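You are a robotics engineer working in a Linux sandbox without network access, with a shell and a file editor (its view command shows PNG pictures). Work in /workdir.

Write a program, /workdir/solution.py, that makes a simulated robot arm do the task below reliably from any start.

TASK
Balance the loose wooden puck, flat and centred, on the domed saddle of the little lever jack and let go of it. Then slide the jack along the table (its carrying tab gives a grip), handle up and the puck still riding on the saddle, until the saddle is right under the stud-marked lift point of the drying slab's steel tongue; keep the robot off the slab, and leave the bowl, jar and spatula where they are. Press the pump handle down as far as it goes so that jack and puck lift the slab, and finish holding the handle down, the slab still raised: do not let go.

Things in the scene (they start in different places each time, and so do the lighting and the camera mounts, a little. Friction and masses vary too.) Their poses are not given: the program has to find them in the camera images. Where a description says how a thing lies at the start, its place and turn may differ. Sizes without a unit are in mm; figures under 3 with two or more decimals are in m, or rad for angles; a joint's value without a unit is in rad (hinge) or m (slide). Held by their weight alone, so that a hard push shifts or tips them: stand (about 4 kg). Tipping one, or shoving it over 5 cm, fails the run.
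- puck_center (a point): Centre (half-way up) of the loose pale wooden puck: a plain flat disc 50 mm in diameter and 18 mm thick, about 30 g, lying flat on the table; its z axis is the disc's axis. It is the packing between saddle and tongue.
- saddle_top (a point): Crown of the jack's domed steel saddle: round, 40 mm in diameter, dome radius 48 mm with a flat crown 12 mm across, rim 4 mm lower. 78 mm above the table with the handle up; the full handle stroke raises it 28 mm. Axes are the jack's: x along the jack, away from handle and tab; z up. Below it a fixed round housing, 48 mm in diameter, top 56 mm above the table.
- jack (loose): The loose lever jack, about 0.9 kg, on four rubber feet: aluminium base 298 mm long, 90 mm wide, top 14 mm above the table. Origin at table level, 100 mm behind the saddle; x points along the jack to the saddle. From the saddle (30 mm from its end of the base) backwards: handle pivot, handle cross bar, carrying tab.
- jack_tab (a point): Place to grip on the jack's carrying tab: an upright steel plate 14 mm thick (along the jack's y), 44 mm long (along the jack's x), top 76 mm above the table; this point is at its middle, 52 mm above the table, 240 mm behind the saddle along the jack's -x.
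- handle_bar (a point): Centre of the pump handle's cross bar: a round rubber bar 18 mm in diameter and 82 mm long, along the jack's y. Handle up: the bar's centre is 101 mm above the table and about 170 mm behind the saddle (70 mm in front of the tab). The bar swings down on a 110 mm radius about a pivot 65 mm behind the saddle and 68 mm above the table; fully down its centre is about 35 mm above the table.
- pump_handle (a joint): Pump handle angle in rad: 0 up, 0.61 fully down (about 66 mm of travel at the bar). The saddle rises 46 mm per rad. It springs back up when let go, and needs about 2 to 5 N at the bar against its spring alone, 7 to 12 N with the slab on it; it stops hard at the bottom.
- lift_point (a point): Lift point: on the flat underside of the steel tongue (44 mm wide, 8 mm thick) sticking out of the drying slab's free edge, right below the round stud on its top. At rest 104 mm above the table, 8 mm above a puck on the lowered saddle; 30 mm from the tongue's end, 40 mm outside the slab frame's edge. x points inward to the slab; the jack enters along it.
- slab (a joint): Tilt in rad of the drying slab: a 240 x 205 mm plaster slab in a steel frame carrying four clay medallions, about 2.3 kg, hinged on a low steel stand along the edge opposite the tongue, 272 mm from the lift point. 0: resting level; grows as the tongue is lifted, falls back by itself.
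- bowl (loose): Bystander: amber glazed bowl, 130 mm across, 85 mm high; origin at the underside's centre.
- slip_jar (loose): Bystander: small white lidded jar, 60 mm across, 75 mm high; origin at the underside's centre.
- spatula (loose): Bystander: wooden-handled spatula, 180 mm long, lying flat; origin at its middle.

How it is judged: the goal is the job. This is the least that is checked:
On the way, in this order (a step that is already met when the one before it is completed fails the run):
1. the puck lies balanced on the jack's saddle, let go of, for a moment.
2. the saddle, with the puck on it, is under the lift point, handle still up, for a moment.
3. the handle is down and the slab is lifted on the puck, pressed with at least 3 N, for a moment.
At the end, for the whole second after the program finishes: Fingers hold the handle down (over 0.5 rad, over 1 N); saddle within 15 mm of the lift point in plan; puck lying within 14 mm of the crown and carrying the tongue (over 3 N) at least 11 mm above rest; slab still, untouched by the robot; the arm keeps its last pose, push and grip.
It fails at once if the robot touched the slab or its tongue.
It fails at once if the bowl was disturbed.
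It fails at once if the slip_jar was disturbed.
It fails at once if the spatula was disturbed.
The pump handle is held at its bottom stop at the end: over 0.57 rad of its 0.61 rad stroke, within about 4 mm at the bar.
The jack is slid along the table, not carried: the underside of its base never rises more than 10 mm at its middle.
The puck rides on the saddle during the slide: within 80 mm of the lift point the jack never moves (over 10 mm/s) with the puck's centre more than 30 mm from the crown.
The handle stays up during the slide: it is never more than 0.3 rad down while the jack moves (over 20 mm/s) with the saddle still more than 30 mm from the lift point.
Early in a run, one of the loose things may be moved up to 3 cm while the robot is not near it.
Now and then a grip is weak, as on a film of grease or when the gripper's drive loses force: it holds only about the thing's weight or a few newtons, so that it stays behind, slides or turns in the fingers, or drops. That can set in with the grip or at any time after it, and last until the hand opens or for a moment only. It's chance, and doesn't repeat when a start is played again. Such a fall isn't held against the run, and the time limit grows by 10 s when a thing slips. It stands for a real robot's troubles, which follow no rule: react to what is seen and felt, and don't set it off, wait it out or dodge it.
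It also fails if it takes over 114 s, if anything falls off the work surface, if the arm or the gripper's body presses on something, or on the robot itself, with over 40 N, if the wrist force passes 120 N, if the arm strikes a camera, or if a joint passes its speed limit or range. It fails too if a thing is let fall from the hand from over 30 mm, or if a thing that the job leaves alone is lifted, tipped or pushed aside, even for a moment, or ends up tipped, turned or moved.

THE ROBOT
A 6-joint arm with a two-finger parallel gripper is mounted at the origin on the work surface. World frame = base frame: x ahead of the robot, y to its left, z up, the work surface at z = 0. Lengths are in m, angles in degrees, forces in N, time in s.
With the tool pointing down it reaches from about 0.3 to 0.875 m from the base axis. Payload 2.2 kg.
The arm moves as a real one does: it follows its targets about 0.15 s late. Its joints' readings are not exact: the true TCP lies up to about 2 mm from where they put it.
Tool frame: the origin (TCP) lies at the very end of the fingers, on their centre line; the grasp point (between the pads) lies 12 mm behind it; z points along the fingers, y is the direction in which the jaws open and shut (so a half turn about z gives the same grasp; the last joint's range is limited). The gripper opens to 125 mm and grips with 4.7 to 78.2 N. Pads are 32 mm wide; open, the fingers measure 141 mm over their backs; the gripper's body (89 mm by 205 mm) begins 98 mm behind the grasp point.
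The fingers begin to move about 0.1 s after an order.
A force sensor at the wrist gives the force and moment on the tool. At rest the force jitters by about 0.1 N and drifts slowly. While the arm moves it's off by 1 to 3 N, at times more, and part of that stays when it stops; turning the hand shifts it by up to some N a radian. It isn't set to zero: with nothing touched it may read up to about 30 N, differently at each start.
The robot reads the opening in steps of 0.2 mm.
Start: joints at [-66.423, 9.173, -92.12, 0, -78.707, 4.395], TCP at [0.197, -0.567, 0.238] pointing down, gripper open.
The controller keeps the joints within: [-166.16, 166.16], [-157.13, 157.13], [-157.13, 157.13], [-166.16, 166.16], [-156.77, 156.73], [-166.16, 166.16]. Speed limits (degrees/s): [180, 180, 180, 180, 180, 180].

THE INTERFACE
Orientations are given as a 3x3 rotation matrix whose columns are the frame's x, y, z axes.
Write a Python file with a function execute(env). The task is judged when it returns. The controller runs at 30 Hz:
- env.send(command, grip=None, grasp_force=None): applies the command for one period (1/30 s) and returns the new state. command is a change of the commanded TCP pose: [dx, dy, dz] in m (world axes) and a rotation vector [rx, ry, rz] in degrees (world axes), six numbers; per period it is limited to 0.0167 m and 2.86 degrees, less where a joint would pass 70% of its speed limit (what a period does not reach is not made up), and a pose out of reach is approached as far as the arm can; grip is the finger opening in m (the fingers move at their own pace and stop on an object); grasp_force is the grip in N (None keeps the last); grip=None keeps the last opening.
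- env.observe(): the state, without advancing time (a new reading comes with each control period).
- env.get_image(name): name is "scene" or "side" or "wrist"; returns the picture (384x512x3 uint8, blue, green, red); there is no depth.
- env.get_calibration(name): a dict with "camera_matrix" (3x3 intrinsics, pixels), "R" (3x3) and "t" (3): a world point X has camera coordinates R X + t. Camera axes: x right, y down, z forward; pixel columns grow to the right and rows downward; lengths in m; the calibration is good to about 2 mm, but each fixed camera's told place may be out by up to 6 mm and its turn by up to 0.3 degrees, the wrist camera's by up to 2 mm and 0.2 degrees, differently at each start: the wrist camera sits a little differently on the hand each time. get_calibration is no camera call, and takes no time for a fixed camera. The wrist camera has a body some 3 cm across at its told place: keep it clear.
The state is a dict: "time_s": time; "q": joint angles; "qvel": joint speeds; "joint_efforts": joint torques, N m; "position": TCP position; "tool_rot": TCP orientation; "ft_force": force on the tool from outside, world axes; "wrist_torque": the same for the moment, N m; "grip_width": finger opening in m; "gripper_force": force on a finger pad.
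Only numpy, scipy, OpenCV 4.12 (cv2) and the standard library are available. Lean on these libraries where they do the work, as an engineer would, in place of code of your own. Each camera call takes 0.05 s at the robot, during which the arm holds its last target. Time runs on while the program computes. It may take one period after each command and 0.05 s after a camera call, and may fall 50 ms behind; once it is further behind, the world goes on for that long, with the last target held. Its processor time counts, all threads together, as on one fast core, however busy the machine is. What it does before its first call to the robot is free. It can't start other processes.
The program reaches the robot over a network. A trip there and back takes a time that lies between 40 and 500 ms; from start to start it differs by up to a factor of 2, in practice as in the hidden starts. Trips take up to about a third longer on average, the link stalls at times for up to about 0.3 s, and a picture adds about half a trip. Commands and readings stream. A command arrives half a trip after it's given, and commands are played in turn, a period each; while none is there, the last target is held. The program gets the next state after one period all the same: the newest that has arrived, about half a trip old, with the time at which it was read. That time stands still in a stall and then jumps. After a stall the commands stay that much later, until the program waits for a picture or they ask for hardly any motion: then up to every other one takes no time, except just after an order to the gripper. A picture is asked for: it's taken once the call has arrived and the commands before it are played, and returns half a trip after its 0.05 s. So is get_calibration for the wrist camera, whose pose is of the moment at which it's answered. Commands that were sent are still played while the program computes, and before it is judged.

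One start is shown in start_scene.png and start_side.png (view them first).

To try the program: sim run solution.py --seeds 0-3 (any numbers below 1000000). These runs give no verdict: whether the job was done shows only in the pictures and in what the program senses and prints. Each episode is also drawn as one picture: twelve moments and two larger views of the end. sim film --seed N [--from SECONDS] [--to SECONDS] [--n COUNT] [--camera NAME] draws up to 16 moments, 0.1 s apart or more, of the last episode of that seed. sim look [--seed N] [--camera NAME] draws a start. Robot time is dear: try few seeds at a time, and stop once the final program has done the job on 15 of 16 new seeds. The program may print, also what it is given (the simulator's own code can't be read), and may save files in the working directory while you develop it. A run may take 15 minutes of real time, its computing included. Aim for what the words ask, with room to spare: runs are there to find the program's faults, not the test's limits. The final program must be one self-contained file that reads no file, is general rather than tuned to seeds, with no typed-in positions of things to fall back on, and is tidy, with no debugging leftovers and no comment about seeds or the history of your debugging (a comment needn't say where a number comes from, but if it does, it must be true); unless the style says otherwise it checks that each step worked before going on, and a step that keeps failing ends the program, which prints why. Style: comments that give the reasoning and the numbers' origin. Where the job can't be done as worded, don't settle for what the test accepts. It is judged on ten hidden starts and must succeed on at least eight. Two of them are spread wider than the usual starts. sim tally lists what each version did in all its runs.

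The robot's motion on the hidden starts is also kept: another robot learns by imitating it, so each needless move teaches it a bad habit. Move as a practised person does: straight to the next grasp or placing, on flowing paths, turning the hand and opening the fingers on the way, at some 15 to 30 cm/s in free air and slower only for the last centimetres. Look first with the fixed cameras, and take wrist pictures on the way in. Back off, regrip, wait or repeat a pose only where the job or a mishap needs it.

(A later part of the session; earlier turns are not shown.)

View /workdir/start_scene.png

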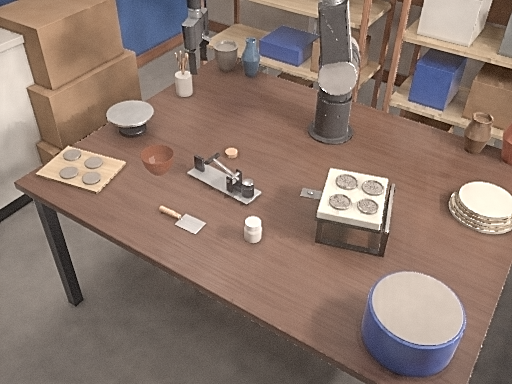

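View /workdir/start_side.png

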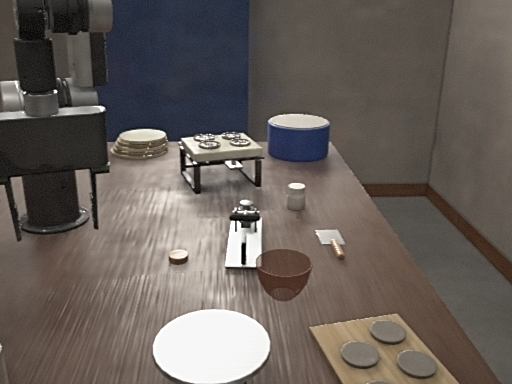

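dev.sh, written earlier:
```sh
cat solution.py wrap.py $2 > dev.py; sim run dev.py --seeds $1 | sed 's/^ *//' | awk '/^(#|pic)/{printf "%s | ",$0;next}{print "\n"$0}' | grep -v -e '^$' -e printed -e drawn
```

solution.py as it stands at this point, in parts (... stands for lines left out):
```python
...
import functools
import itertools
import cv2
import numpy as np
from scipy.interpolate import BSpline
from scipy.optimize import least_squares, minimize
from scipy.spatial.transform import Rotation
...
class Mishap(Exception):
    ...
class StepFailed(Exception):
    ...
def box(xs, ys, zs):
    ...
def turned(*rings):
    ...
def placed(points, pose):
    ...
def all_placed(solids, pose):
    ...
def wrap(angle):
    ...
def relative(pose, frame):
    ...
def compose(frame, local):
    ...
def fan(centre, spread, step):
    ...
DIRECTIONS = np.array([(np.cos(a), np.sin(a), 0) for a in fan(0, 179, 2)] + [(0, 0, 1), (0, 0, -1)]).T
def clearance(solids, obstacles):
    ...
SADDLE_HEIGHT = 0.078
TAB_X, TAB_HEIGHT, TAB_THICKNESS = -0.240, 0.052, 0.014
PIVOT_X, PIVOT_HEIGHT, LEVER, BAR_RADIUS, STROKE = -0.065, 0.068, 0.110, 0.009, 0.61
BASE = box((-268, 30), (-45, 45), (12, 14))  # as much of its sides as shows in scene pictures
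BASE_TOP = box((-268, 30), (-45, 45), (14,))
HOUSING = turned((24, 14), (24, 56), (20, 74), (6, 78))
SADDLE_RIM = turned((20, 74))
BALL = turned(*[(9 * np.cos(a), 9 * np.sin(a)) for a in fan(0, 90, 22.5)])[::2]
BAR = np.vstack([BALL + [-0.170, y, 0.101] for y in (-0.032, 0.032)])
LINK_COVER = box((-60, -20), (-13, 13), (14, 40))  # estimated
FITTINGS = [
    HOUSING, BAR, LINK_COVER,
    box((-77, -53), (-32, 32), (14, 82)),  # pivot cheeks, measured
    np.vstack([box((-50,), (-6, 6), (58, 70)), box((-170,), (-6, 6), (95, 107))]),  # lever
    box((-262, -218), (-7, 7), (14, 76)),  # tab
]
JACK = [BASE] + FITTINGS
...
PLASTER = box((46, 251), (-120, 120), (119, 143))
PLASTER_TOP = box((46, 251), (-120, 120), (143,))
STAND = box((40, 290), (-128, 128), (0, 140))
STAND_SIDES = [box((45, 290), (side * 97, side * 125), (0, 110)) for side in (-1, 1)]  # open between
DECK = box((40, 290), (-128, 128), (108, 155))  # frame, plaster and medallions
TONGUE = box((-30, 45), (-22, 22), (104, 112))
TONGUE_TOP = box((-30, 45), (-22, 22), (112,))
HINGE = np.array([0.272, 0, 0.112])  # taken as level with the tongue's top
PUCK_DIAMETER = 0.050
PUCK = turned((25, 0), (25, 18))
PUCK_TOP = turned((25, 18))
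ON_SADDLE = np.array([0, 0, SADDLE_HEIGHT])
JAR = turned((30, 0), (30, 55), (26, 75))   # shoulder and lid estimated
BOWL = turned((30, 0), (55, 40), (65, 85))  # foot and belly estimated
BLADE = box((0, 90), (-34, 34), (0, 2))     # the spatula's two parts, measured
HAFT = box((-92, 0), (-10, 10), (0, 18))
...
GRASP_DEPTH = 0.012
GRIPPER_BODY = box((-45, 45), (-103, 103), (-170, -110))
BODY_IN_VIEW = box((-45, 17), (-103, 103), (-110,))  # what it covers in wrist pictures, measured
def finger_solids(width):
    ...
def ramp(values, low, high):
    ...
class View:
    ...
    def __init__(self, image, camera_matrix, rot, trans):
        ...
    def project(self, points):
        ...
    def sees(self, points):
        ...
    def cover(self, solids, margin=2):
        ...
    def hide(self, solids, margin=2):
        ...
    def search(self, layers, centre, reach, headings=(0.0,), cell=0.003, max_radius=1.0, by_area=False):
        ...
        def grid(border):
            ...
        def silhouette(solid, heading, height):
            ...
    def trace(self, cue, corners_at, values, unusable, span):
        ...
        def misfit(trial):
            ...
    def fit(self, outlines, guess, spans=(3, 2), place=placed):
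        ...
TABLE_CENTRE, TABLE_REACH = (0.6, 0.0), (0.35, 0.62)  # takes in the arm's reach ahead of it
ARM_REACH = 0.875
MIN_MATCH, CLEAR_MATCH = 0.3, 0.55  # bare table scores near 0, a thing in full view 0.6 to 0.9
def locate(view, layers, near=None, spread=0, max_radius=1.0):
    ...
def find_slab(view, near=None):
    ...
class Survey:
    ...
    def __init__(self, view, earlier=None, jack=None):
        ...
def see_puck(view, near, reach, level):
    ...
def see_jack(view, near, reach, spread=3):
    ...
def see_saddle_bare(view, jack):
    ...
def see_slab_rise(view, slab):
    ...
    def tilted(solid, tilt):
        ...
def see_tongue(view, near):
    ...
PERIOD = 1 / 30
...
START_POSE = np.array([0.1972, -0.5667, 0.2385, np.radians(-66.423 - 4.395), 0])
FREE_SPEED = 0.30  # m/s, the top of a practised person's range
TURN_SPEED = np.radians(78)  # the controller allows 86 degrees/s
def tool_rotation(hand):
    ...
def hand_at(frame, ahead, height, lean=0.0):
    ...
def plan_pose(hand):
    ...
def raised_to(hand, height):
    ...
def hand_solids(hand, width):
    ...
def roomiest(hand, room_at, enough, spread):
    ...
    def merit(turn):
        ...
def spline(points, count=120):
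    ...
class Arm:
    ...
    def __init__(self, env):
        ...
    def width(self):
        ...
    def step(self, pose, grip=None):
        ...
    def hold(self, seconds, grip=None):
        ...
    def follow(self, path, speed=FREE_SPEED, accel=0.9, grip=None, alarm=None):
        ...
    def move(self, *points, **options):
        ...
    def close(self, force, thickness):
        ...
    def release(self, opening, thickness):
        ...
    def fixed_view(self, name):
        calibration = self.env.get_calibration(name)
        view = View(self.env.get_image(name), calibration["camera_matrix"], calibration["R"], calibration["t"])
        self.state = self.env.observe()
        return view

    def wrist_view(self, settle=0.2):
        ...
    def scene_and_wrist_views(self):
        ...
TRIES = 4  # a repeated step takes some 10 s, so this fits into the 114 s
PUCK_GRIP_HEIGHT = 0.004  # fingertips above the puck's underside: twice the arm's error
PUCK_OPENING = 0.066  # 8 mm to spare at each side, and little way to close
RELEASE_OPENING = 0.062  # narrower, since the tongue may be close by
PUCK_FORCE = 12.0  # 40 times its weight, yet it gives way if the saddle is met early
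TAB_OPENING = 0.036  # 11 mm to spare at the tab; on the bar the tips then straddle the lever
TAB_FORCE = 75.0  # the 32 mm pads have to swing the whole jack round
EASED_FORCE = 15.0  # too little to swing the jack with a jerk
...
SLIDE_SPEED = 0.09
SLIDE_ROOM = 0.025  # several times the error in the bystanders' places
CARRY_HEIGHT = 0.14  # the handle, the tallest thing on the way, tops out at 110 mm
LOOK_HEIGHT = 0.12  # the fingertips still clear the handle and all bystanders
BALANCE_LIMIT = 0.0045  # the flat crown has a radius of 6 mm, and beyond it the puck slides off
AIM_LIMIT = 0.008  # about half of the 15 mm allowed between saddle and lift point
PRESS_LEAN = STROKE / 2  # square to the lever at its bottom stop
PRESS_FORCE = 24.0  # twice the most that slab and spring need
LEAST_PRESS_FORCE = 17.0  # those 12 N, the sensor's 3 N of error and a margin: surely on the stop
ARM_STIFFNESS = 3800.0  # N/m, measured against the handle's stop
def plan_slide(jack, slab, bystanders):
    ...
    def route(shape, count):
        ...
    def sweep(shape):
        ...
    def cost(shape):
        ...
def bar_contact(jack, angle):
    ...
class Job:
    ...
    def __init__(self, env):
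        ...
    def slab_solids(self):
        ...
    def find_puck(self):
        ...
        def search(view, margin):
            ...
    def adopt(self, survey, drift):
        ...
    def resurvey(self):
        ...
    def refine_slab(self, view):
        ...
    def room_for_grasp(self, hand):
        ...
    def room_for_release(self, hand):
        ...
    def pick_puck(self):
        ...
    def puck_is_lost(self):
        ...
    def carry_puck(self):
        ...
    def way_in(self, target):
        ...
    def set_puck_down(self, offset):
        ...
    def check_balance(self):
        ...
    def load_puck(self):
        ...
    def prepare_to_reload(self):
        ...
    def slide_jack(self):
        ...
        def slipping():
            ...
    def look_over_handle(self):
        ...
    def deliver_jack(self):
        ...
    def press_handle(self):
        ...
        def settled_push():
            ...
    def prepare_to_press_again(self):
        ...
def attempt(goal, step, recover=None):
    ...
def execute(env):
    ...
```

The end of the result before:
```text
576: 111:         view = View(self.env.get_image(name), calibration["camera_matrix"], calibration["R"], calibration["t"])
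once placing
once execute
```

```bash
cd /workdir && python3 - <<'EOF'
s=open('solution.py').read()
a='''        calibration = self.env.get_calibration(name)
        view = View(self.env.get_image(name), calibration["camera_matrix"], calibration["R"], calibration["t"])
'''
b='''        calibration = self.env.get_calibration(name)
        image = self.env.get_image(name)
        view = View(image, calibration["camera_matrix"], calibration["R"], calibration["t"])
'''
assert a in s
open('solution.py','w').write(s.replace(a,b))
EOF
sim run solution.py --seeds 400-403
```

```text
seed 400: ran (22.3 s, 0.42 s of it while the program computed)
  peaks (forces smoothed over 0.04 s; joint_speed as a share of its limit): {'wrist_N': 30.77, 'joint_speed': 0.28}
  printed:
    holding the handle down with 30 N, slab raised by 22 mm
seed 401: ran (20.87 s, 0.38 s of it while the program computed)
  peaks (forces smoothed over 0.04 s; joint_speed as a share of its limit): {'wrist_N': 23.94, 'joint_speed': 0.26}
  printed:
    holding the handle down with 22 N, slab raised by 20 mm
seed 402: ran (30.53 s, 0.73 s of it while the program computed)
  peaks (forces smoothed over 0.04 s; joint_speed as a share of its limit): {'wrist_N': 26.2, 'joint_speed': 0.36}
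  printed:
    balance the puck on the saddle: the puck slipped out of the fingers
    balance the puck on the saddle: the puck slipped out of the fingers
    holding the handle down with 25 N, slab raised by 20 mm
seed 403: ran (20.62 s, 0.38 s of it while the program computed)
  peaks (forces smoothed over 0.04 s; joint_speed as a share of its limit): {'wrist_N': 26.43, 'joint_speed': 0.29}
  printed:
    holding the handle down with 24 N, slab raised by 21 mm
seed 400 drawn, picture: /workdir/pics/film_60_400.png
seed 401 drawn, picture: /workdir/pics/film_60_401.png
seed 402 drawn, picture: /workdir/pics/film_60_402.png
seed 403 drawn, picture: /workdir/pics/film_60_403.png
4 run
```

View /workdir/pics/film_60_402.png

```bash
cd /workdir && sim tally | tail -2; cat wrap.py dev.sh show.py
```

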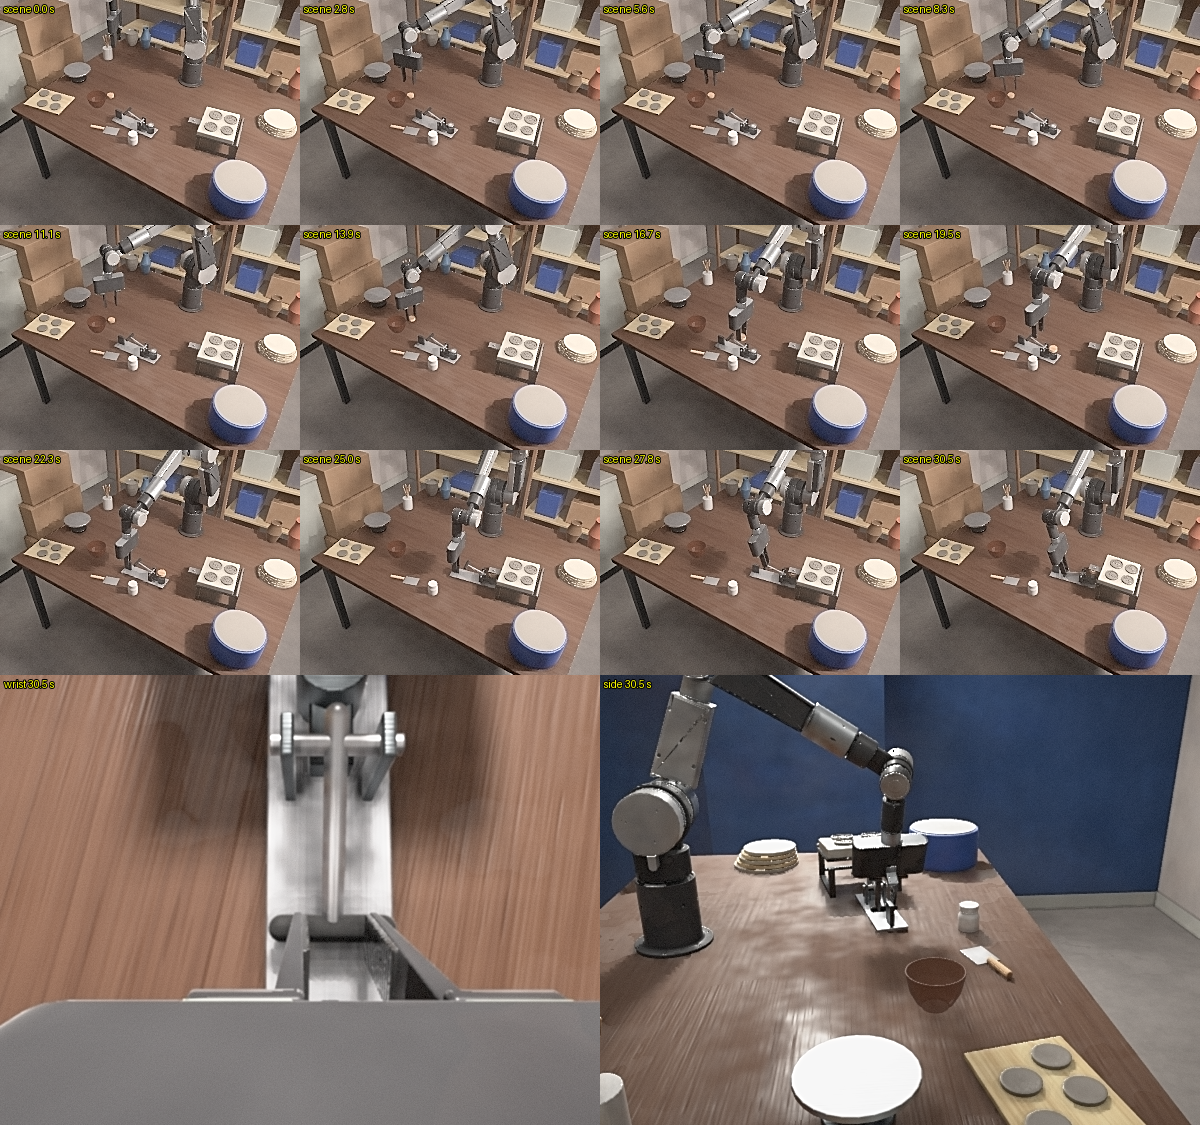

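```text
version 13, dev.py: 1 runs, on seeds 304; peak wrist force 28 N, highest fall 1 mm, largest shift of a thing to be left alone 0 mm
version 14, solution.py as it stands: 4 runs, on seeds 400-403; peak wrist force 31 N, highest fall 0 mm, largest shift of a thing to be left alone 0 mm

import pickle as _p, time as _t
_exec=execute
def note(*a): print('  #',a[0],' '.join(f'{x:.2f}' for x in a[1:]))
class Rec:
    def __init__(s,env): s.env=env; s.log=[]; s.pics=[]; s.cal={}
    def send(s,c,grip=None,grasp_force=None):
        st=s.env.send(c,grip=grip,grasp_force=grasp_force); s.log.append((np.array(c),grip,grasp_force,st)); return st
    def observe(s): return s.env.observe()
    def get_calibration(s,n):
        c=s.env.get_calibration(n); s.cal[n]=(c,s.env.observe()); return c
    def get_image(s,n):
        im=s.env.get_image(n); s.pics.append((n,im,s.env.observe(),len(s.log))); print('  pic',n,s.env.observe()['time_s']); return im
def execute(env):
    r=Rec(env)
    try: _exec(r)
    finally:
        tag=int(abs(r.cal['scene'][0]['t'][0])*1e7); print('tag',tag)
        _p.dump((r.log,r.pics,r.cal),open(f'runs/{tag}.pkl','wb'))
cat solution.py wrap.py $2 > dev.py; sim run dev.py --seeds $1 | sed 's/^ *//' | awk '/^(#|pic)/{printf "%s|",$0;next}{print "\n"$0}' | grep -v -e '^$' -e printed -e drawn
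from tools import *
import sys
log,pics,cal=pickle.load(open(f'runs/{sys.argv[1]}.pkl','rb'))
im=[p[1] for p in pics]
while len(im)%3: im.append(im[0]*0)
cv2.imwrite('m.png',np.vstack([np.hstack(im[i:i+3]) for i in range(0,len(im),3)]))
if len(sys.argv)>2:
    cmd=np.array([0.1972,-0.5667,0.2385])+np.cumsum([l[0][:3] for l in log],0)
    for i,(c,g,f,s) in enumerate(log):
        if float(sys.argv[2])<s['time_s']<float(sys.argv[3]) and i%int(sys.argv[4])==0: print(f"{s['time_s']:.2f}",(cmd[i]*1000).round(1),(s['position']*1000).round(1),g,round(s['grip_width']*1000,1),round(s['gripper_force'],1),s['ft_force'].round(1),s['wrist_torque'].round(2))
```

```bash
cd /workdir && sim film --seed 402 --from 3.0 --to 10.5 --n 16 --camera wrist
```

```text
picture: /workdir/pics/part_2_402.png
```

View /workdir/pics/part_2_402.png

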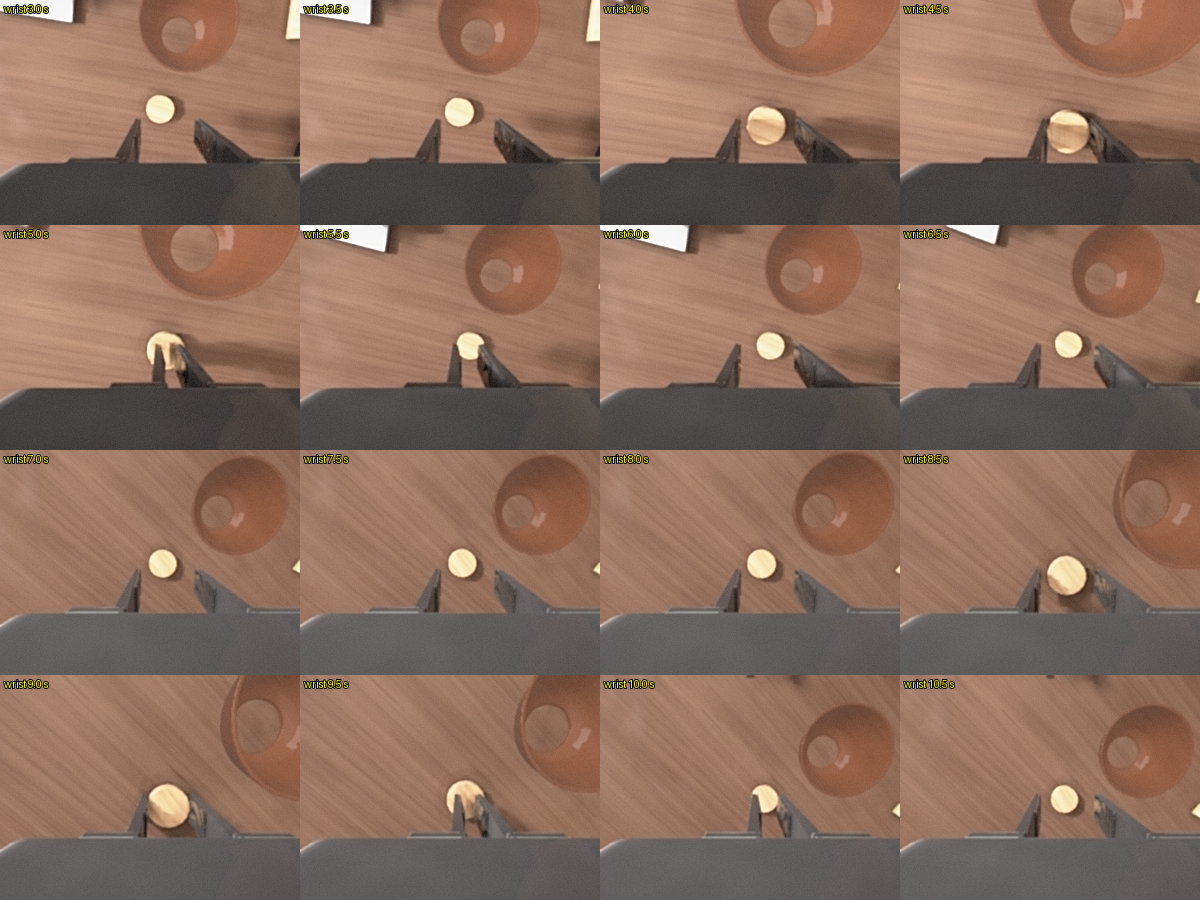

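```bash
cd /workdir && sim film --seed 402 --from 4.2 --to 5.0 --n 8 --camera wrist; bash dev.sh 402
```

```text
picture: /workdir/pics/part_3_402.png
seed 402: ran (21.31 s, 0.39 s of it while the program computed)
peaks (forces smoothed over 0.04 s; joint_speed as a share of its limit): {'wrist_N': 25.95, 'joint_speed': 0.28}
pic scene 0.3417|pic scene 2.6917|pic wrist 2.9667|pic scene 6.9333|pic wrist 7.2083|pic wrist 10.525|pic wrist 17.4167|pic scene 19.9333|
holding the handle down with 25 N, slab raised by 20 mm
tag 3181792
1 run
```

View /workdir/pics/part_3_402.png

```bash
cd /workdir && python3 show.py 3181792 3.9 5.2 1
```

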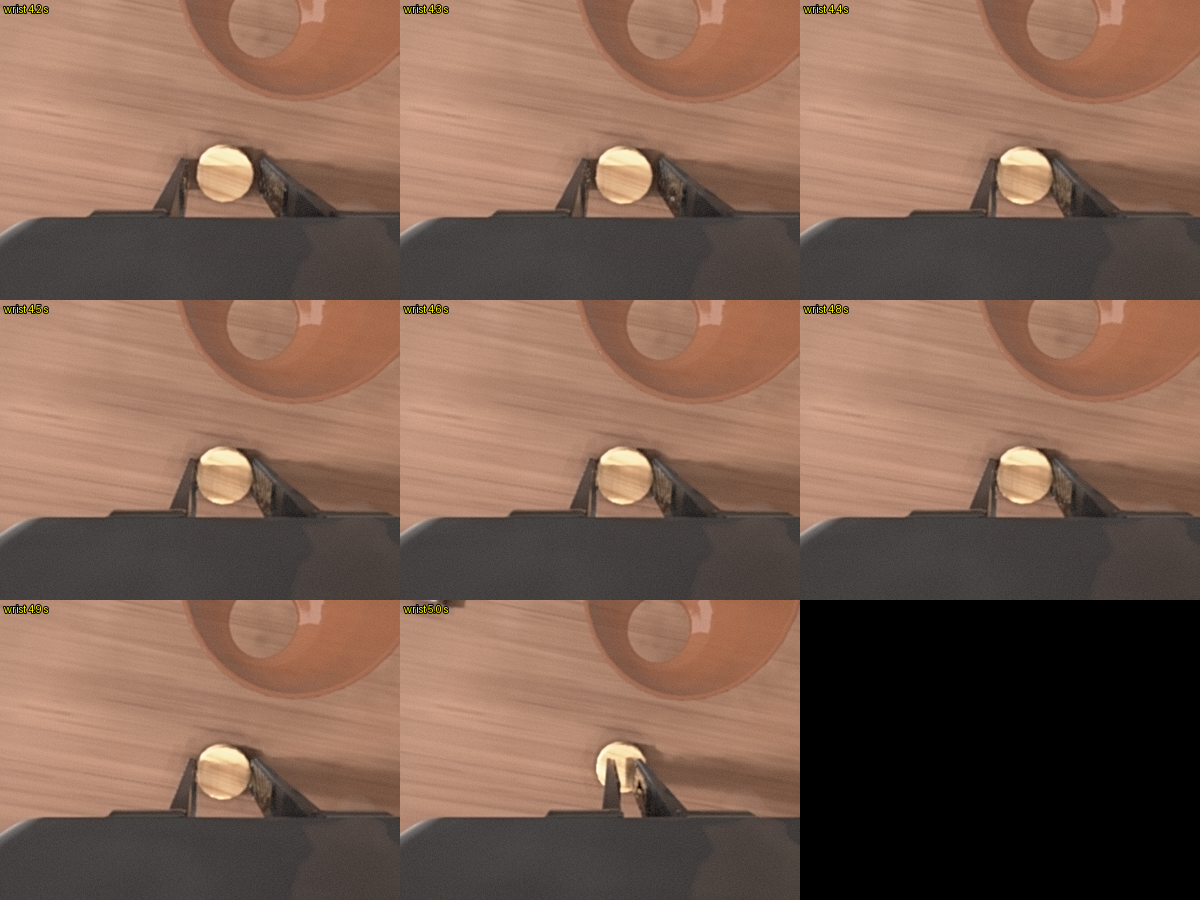

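```text
3.95 [ 513.6 -380.8    4.2] [ 513.3 -381.1   37.4] None 66.0 0.0 [ 8.4 -3.1  3.4] [0.13 0.26 0.12]
3.98 [ 513.6 -380.8    4. ] [ 513.3 -381.    32.9] None 66.0 0.0 [ 8.8 -4.   4.2] [0.11 0.25 0.12]
4.01 [ 513.6 -380.8    4. ] [ 513.1 -380.8   27.1] None 66.0 0.0 [ 8.5 -4.2  3. ] [0.11 0.25 0.11]
4.04 [ 513.6 -380.8    4. ] [ 512.8 -380.7   21.7] 0.0 66.0 0.0 [ 7.2 -3.9  2.5] [0.12 0.26 0.12]
4.08 [ 513.6 -380.8    4. ] [ 512.5 -380.4   15.6] 0.0 66.0 0.0 [ 6.6 -3.1  3. ] [0.12 0.26 0.12]
4.11 [ 513.6 -380.8    4. ] [ 512.3 -380.3   12.6] 0.0 66.0 0.0 [ 6.5 -3.2  2.1] [0.13 0.26 0.12]
4.15 [ 513.6 -380.8    4. ] [ 512.  -380.1    8.7] 0.0 66.0 0.0 [ 6.8 -3.1  2.8] [0.13 0.28 0.12]
4.17 [ 513.6 -380.8    4. ] [ 512.1 -380.1    7. ] 0.0 66.0 0.0 [ 7.3 -3.6  3.6] [0.13 0.29 0.12]
4.21 [ 513.6 -380.8    4. ] [ 512.2 -380.2    5.7] 0.0 66.0 0.0 [ 7.4 -3.7  3.2] [0.14 0.28 0.12]
4.23 [ 513.6 -380.8    4. ] [ 512.5 -380.4    5.1] 0.0 66.0 0.0 [ 6.5 -3.6  3.4] [0.13 0.29 0.11]
4.27 [ 513.6 -380.8    4. ] [ 513.  -380.7    4.9] 0.0 66.0 0.0 [ 7.  -3.9  4. ] [0.12 0.28 0.12]
4.30 [ 513.6 -380.8    4. ] [ 513.5 -381.     4.9] 0.0 64.0 0.0 [ 7.1 -3.8  4.3] [0.1  0.25 0.12]
4.34 [ 513.6 -380.8    4. ] [ 514.  -381.3    5.1] 0.0 56.7 0.0 [ 6.7 -3.6  4.4] [0.12 0.24 0.12]
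4.38 [ 513.6 -380.8    4. ] [ 514.1 -381.3    5.1] 0.0 49.6 15.4 [ 7.  -3.8  5.6] [0.2  0.26 0.11]
4.42 [ 513.6 -380.8    4.1] [ 514.1 -381.3    5.1] None 49.6 12.0 [ 6.6 -3.7  5.4] [0.17 0.31 0.12]
4.44 [ 513.6 -380.8    4.4] [ 514.1 -381.3    5.1] None 49.6 12.0 [ 6.5 -3.6  5.3] [0.19 0.31 0.12]
4.47 [ 513.6 -380.8    5.3] [ 514.1 -381.3    5.1] None 49.6 12.0 [ 6.5 -3.7  5.4] [0.21 0.34 0.12]
4.51 [ 513.6 -380.8    6.8] [ 514.1 -381.3    5.1] None 49.6 12.0 [ 6.6 -3.5  5.3] [0.21 0.35 0.11]
4.54 [ 513.6 -380.8    9.1] [ 514.1 -381.3    5.1] None 49.6 12.0 [ 6.5 -3.5  5.5] [0.21 0.36 0.12]
4.57 [ 513.6 -380.8   12.3] [ 514.1 -381.3    5.1] None 49.6 12.0 [ 6.6 -3.4  5.6] [0.23 0.36 0.11]
4.61 [ 513.6 -380.7   16.4] [ 514.2 -381.3    5.1] None 49.6 12.0 [ 6.5 -3.5  5.8] [0.24 0.37 0.11]
4.64 [ 513.7 -380.6   21.6] [ 514.2 -381.4    5.1] None 49.6 12.0 [ 6.3 -3.1  6.2] [0.26 0.37 0.12]
4.67 [ 513.8 -380.4   27.7] [ 514.2 -381.4    5.1] None 49.6 12.0 [ 6.3 -3.3  6.1] [0.24 0.38 0.12]
4.71 [ 513.9 -380.    34.8] [ 514.2 -381.3    5.1] None 49.6 12.0 [ 6.4 -3.5  6.2] [0.24 0.38 0.13]
4.74 [ 514.1 -379.5   42.8] [ 514.2 -381.3    5.1] None 49.6 12.0 [ 6.9 -3.8  4.8] [0.17 0.32 0.12]
4.78 [ 514.5 -378.8   51.5] [ 513.9 -381.2    5.3] None 49.6 12.0 [ 7.3 -4.4  2.8] [0.06 0.16 0.12]
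4.81 [ 514.9 -377.8   60.8] [ 512.9 -380.5    6.1] None 49.6 12.0 [ 6.6 -4.5  2.4] [0.12 0.26 0.13]
4.84 [ 515.5 -376.5   70.4] [ 511.9 -379.7    7.9] None 49.6 12.0 [ 6.7 -5.4  1.8] [0.15 0.32 0.12]
4.88 [ 516.3 -374.8   80.2] [ 511.2 -379.3   10.9] None 49.6 12.0 [ 6.8 -5.   2.1] [0.13 0.27 0.11]
4.91 [ 517.3 -372.6   89.9] [ 510.8 -378.9   14.8] None 49.6 12.0 [ 6.9 -4.3  2.3] [0.12 0.29 0.11]
4.94 [ 518.5 -369.9   99.5] [ 510.6 -378.6   20. ] None 49.6 12.0 [ 7.2 -3.7  2. ] [0.13 0.3  0.11]
4.97 [ 520.  -366.6  108.8] [ 510.8 -378.4   26.2] None 49.6 12.0 [ 7.4 -3.2  2.9] [0.13 0.3  0.12]
5.00 [ 521.9 -362.4  117.7] [ 511.3 -378.4   31.7] None 49.6 12.0 [ 6.1 -2.7  3.3] [0.11 0.29 0.11]
5.04 [ 524.2 -357.3  125.9] [ 512.4 -378.2   41.9] None 49.6 12.0 [ 6.6 -3.9  3.7] [0.07 0.25 0.11]
5.08 [ 527.1 -350.7  132.8] [ 513.3 -377.8   50.7] None 49.6 12.0 [ 6.  -6.1  4.9] [0.06 0.26 0.12]
5.11 [ 530.9 -342.4  136.9] [ 514.1 -376.9   59.8] None 49.6 12.0 [ 5.4 -6.1  4. ] [0.07 0.26 0.12]
5.14 [ 534.8 -333.6  139.6] [ 514.9 -375.7   69.1] None 49.6 12.0 [ 6.5 -5.4  3.8] [0.06 0.29 0.12]
5.17 [ 538.9 -324.7  141.6] [ 515.9 -374.1   78.7] None 49.6 12.0 [ 6.5 -5.8  5. ] [0.05 0.29 0.11]
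```

```bash
cd /workdir && sed -i 's|^TRIES = 4 .*|TRIES = 6  # weak grips can come in a row; at 5 to 15 s a try, this still fits into the 114 s|' solution.py && grep -n "^TRIES" solution.py && sim run solution.py --seeds 404-409 | grep -v -e printed -e drawn
```

```text
604:TRIES = 6  # weak grips can come in a row; at 5 to 15 s a try, this still fits into the 114 s
seed 404: ran (22.89 s, 0.49 s of it while the program computed)
  peaks (forces smoothed over 0.04 s; joint_speed as a share of its limit): {'wrist_N': 28.23, 'joint_speed': 0.28}
    holding the handle down with 26 N, slab raised by 20 mm
seed 405: ran (19.93 s, 0.47 s of it while the program computed)
  peaks (forces smoothed over 0.04 s; joint_speed as a share of its limit): {'wrist_N': 23.79, 'joint_speed': 0.27}
    holding the handle down with 23 N, slab raised by 22 mm
seed 406: ran (21.97 s, 0.43 s of it while the program computed)
  peaks (forces smoothed over 0.04 s; joint_speed as a share of its limit): {'wrist_N': 31.77, 'joint_speed': 0.3}
    holding the handle down with 30 N, slab raised by 23 mm
seed 407: ran (20.39 s, 0.42 s of it while the program computed)
  peaks (forces smoothed over 0.04 s; joint_speed as a share of its limit): {'wrist_N': 27.79, 'joint_speed': 0.3}
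    holding the handle down with 26 N, slab raised by 21 mm
seed 408: ran (21.52 s, 0.38 s of it while the program computed)
  peaks (forces smoothed over 0.04 s; joint_speed as a share of its limit): {'wrist_N': 29.84, 'joint_speed': 0.31}
    holding the handle down with 29 N, slab raised by 22 mm
seed 409: ran (20.18 s, 0.43 s of it while the program computed)
  peaks (forces smoothed over 0.04 s; joint_speed as a share of its limit): {'wrist_N': 22.08, 'joint_speed': 0.33}
    holding the handle down with 21 N, slab raised by 21 mm
6 run
```

```bash
cd /workdir && sim run solution.py --seeds 410-414 | grep -v -e printed -e drawn
```

```text
seed 410: ran (21.48 s, 0.44 s of it while the program computed)
  peaks (forces smoothed over 0.04 s; joint_speed as a share of its limit): {'wrist_N': 29.13, 'joint_speed': 0.31}
    holding the handle down with 28 N, slab raised by 22 mm
seed 411: ran (22.69 s, 0.47 s of it while the program computed)
  peaks (forces smoothed over 0.04 s; joint_speed as a share of its limit): {'wrist_N': 26.22, 'joint_speed': 0.29}
    holding the handle down with 25 N, slab raised by 24 mm
seed 412: ran (20.52 s, 0.4 s of it while the program computed)
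  peaks (forces smoothed over 0.04 s; joint_speed as a share of its limit): {'wrist_N': 30.89, 'joint_speed': 0.3}
    holding the handle down with 30 N, slab raised by 22 mm
seed 413: ran (22.02 s, 0.47 s of it while the program computed)
  peaks (forces smoothed over 0.04 s; joint_speed as a share of its limit): {'wrist_N': 29.88, 'joint_speed': 0.28}
    holding the handle down with 29 N, slab raised by 21 mm
seed 414: ran (20.24 s, 0.39 s of it while the program computed)
  peaks (forces smoothed over 0.04 s; joint_speed as a share of its limit): {'wrist_N': 25.27, 'joint_speed': 0.28}
    holding the handle down with 24 N, slab raised by 24 mm
5 run
```

```bash
cd /workdir && sim run solution.py --seeds 415-419 | grep -v -e printed -e drawn; sim tally | tail -3; ls -t pics | head -17
```

```text
seed 415: ran (26.45 s, 0.49 s of it while the program computed)
  peaks (forces smoothed over 0.04 s; joint_speed as a share of its limit): {'wrist_N': 29.53, 'joint_speed': 0.28}
    balance the puck on the saddle: the puck slipped out of the fingers
    holding the handle down with 28 N, slab raised by 22 mm
seed 416: ran (20.24 s, 0.29 s of it while the program computed)
  peaks (forces smoothed over 0.04 s; joint_speed as a share of its limit): {'wrist_N': 24.67, 'joint_speed': 0.28}
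    holding the handle down with 24 N, slab raised by 21 mm
seed 417: ran (20.91 s, 0.36 s of it while the program computed)
  peaks (forces smoothed over 0.04 s; joint_speed as a share of its limit): {'wrist_N': 27.16, 'joint_speed': 0.33}
    holding the handle down with 26 N, slab raised by 23 mm
seed 418: ran (22.99 s, 0.34 s of it while the program computed)
  peaks (forces smoothed over 0.04 s; joint_speed as a share of its limit): {'wrist_N': 33.71, 'joint_speed': 0.27}
    holding the handle down with 32 N, slab raised by 21 mm
seed 419: ran (20.93 s, 0.36 s of it while the program computed)
  peaks (forces smoothed over 0.04 s; joint_speed as a share of its limit): {'wrist_N': 29.48, 'joint_speed': 0.34}
    holding the handle down with 28 N, slab raised by 21 mm
5 run
version 14, solution.py: 4 runs, on seeds 400-403; peak wrist force 31 N, highest fall 0 mm, largest shift of a thing to be left alone 0 mm
version 15, dev.py: 1 runs, on seeds 402; peak wrist force 26 N, highest fall 0 mm, largest shift of a thing to be left alone 0 mm
version 16, solution.py as it stands: 16 runs, on seeds 404-419; peak wrist force 34 N, highest fall 0 mm, largest shift of a thing to be left alone 0 mm
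film_77_419.png
film_77_418.png
film_77_417.png
film_77_416.png
film_77_415.png
film_72_414.png
film_72_413.png
film_72_412.png
film_72_411.png
film_72_410.png
film_67_409.png
film_67_408.png
film_67_407.png
film_67_406.png
film_67_405.png
film_67_404.png
film_61_402.png
```

```bash
cd /workdir && python3 - <<'EOF'
import cv2,glob,numpy as np
T=[]
for s in range(404,420):
    im=cv2.imread(glob.glob(f'pics/film_*_{s}.png')[0])
    a=cv2.resize(im[450+70:675-10,900+80:1200-20],(400,290),interpolation=cv2.INTER_CUBIC)
    cv2.putText(a,str(s),(5,20),0,0.7,(0,255,255),2);T.append(a)
cv2.imwrite('m.png',np.vstack([np.hstack(T[i:i+4]) for i in range(0,16,4)]))
EOF
```

View /workdir/m.png

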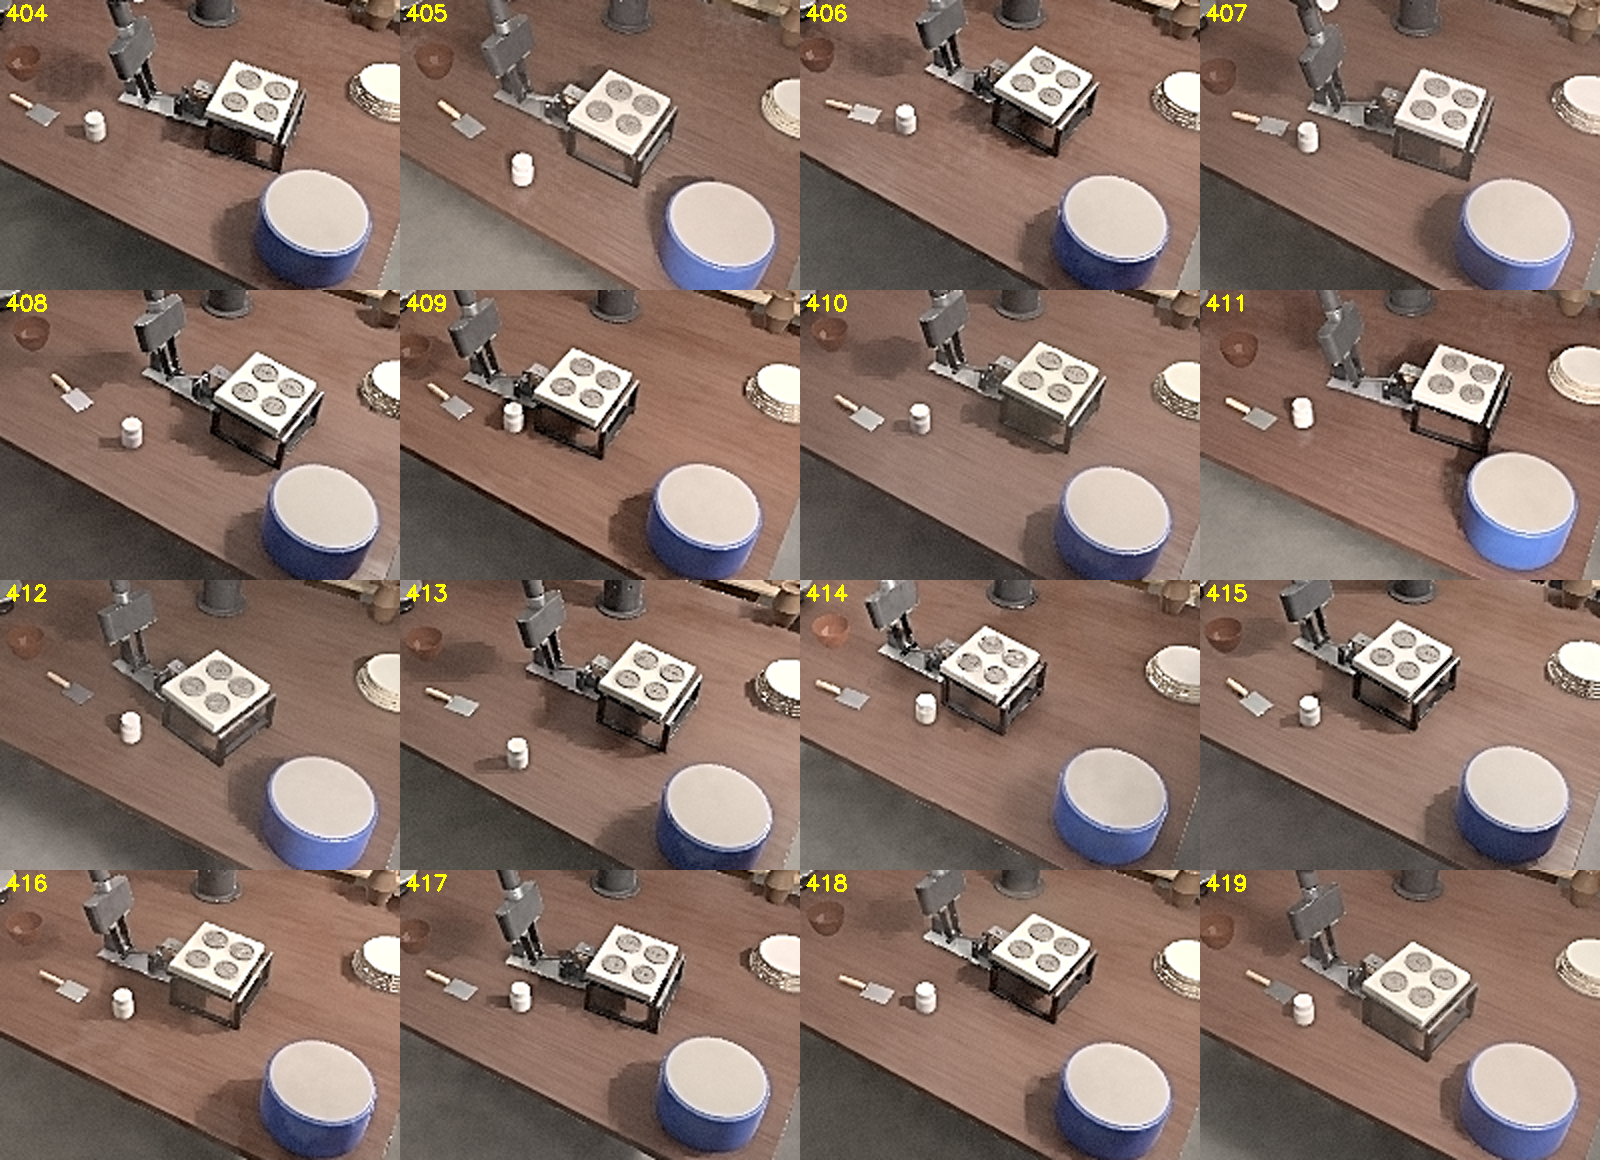

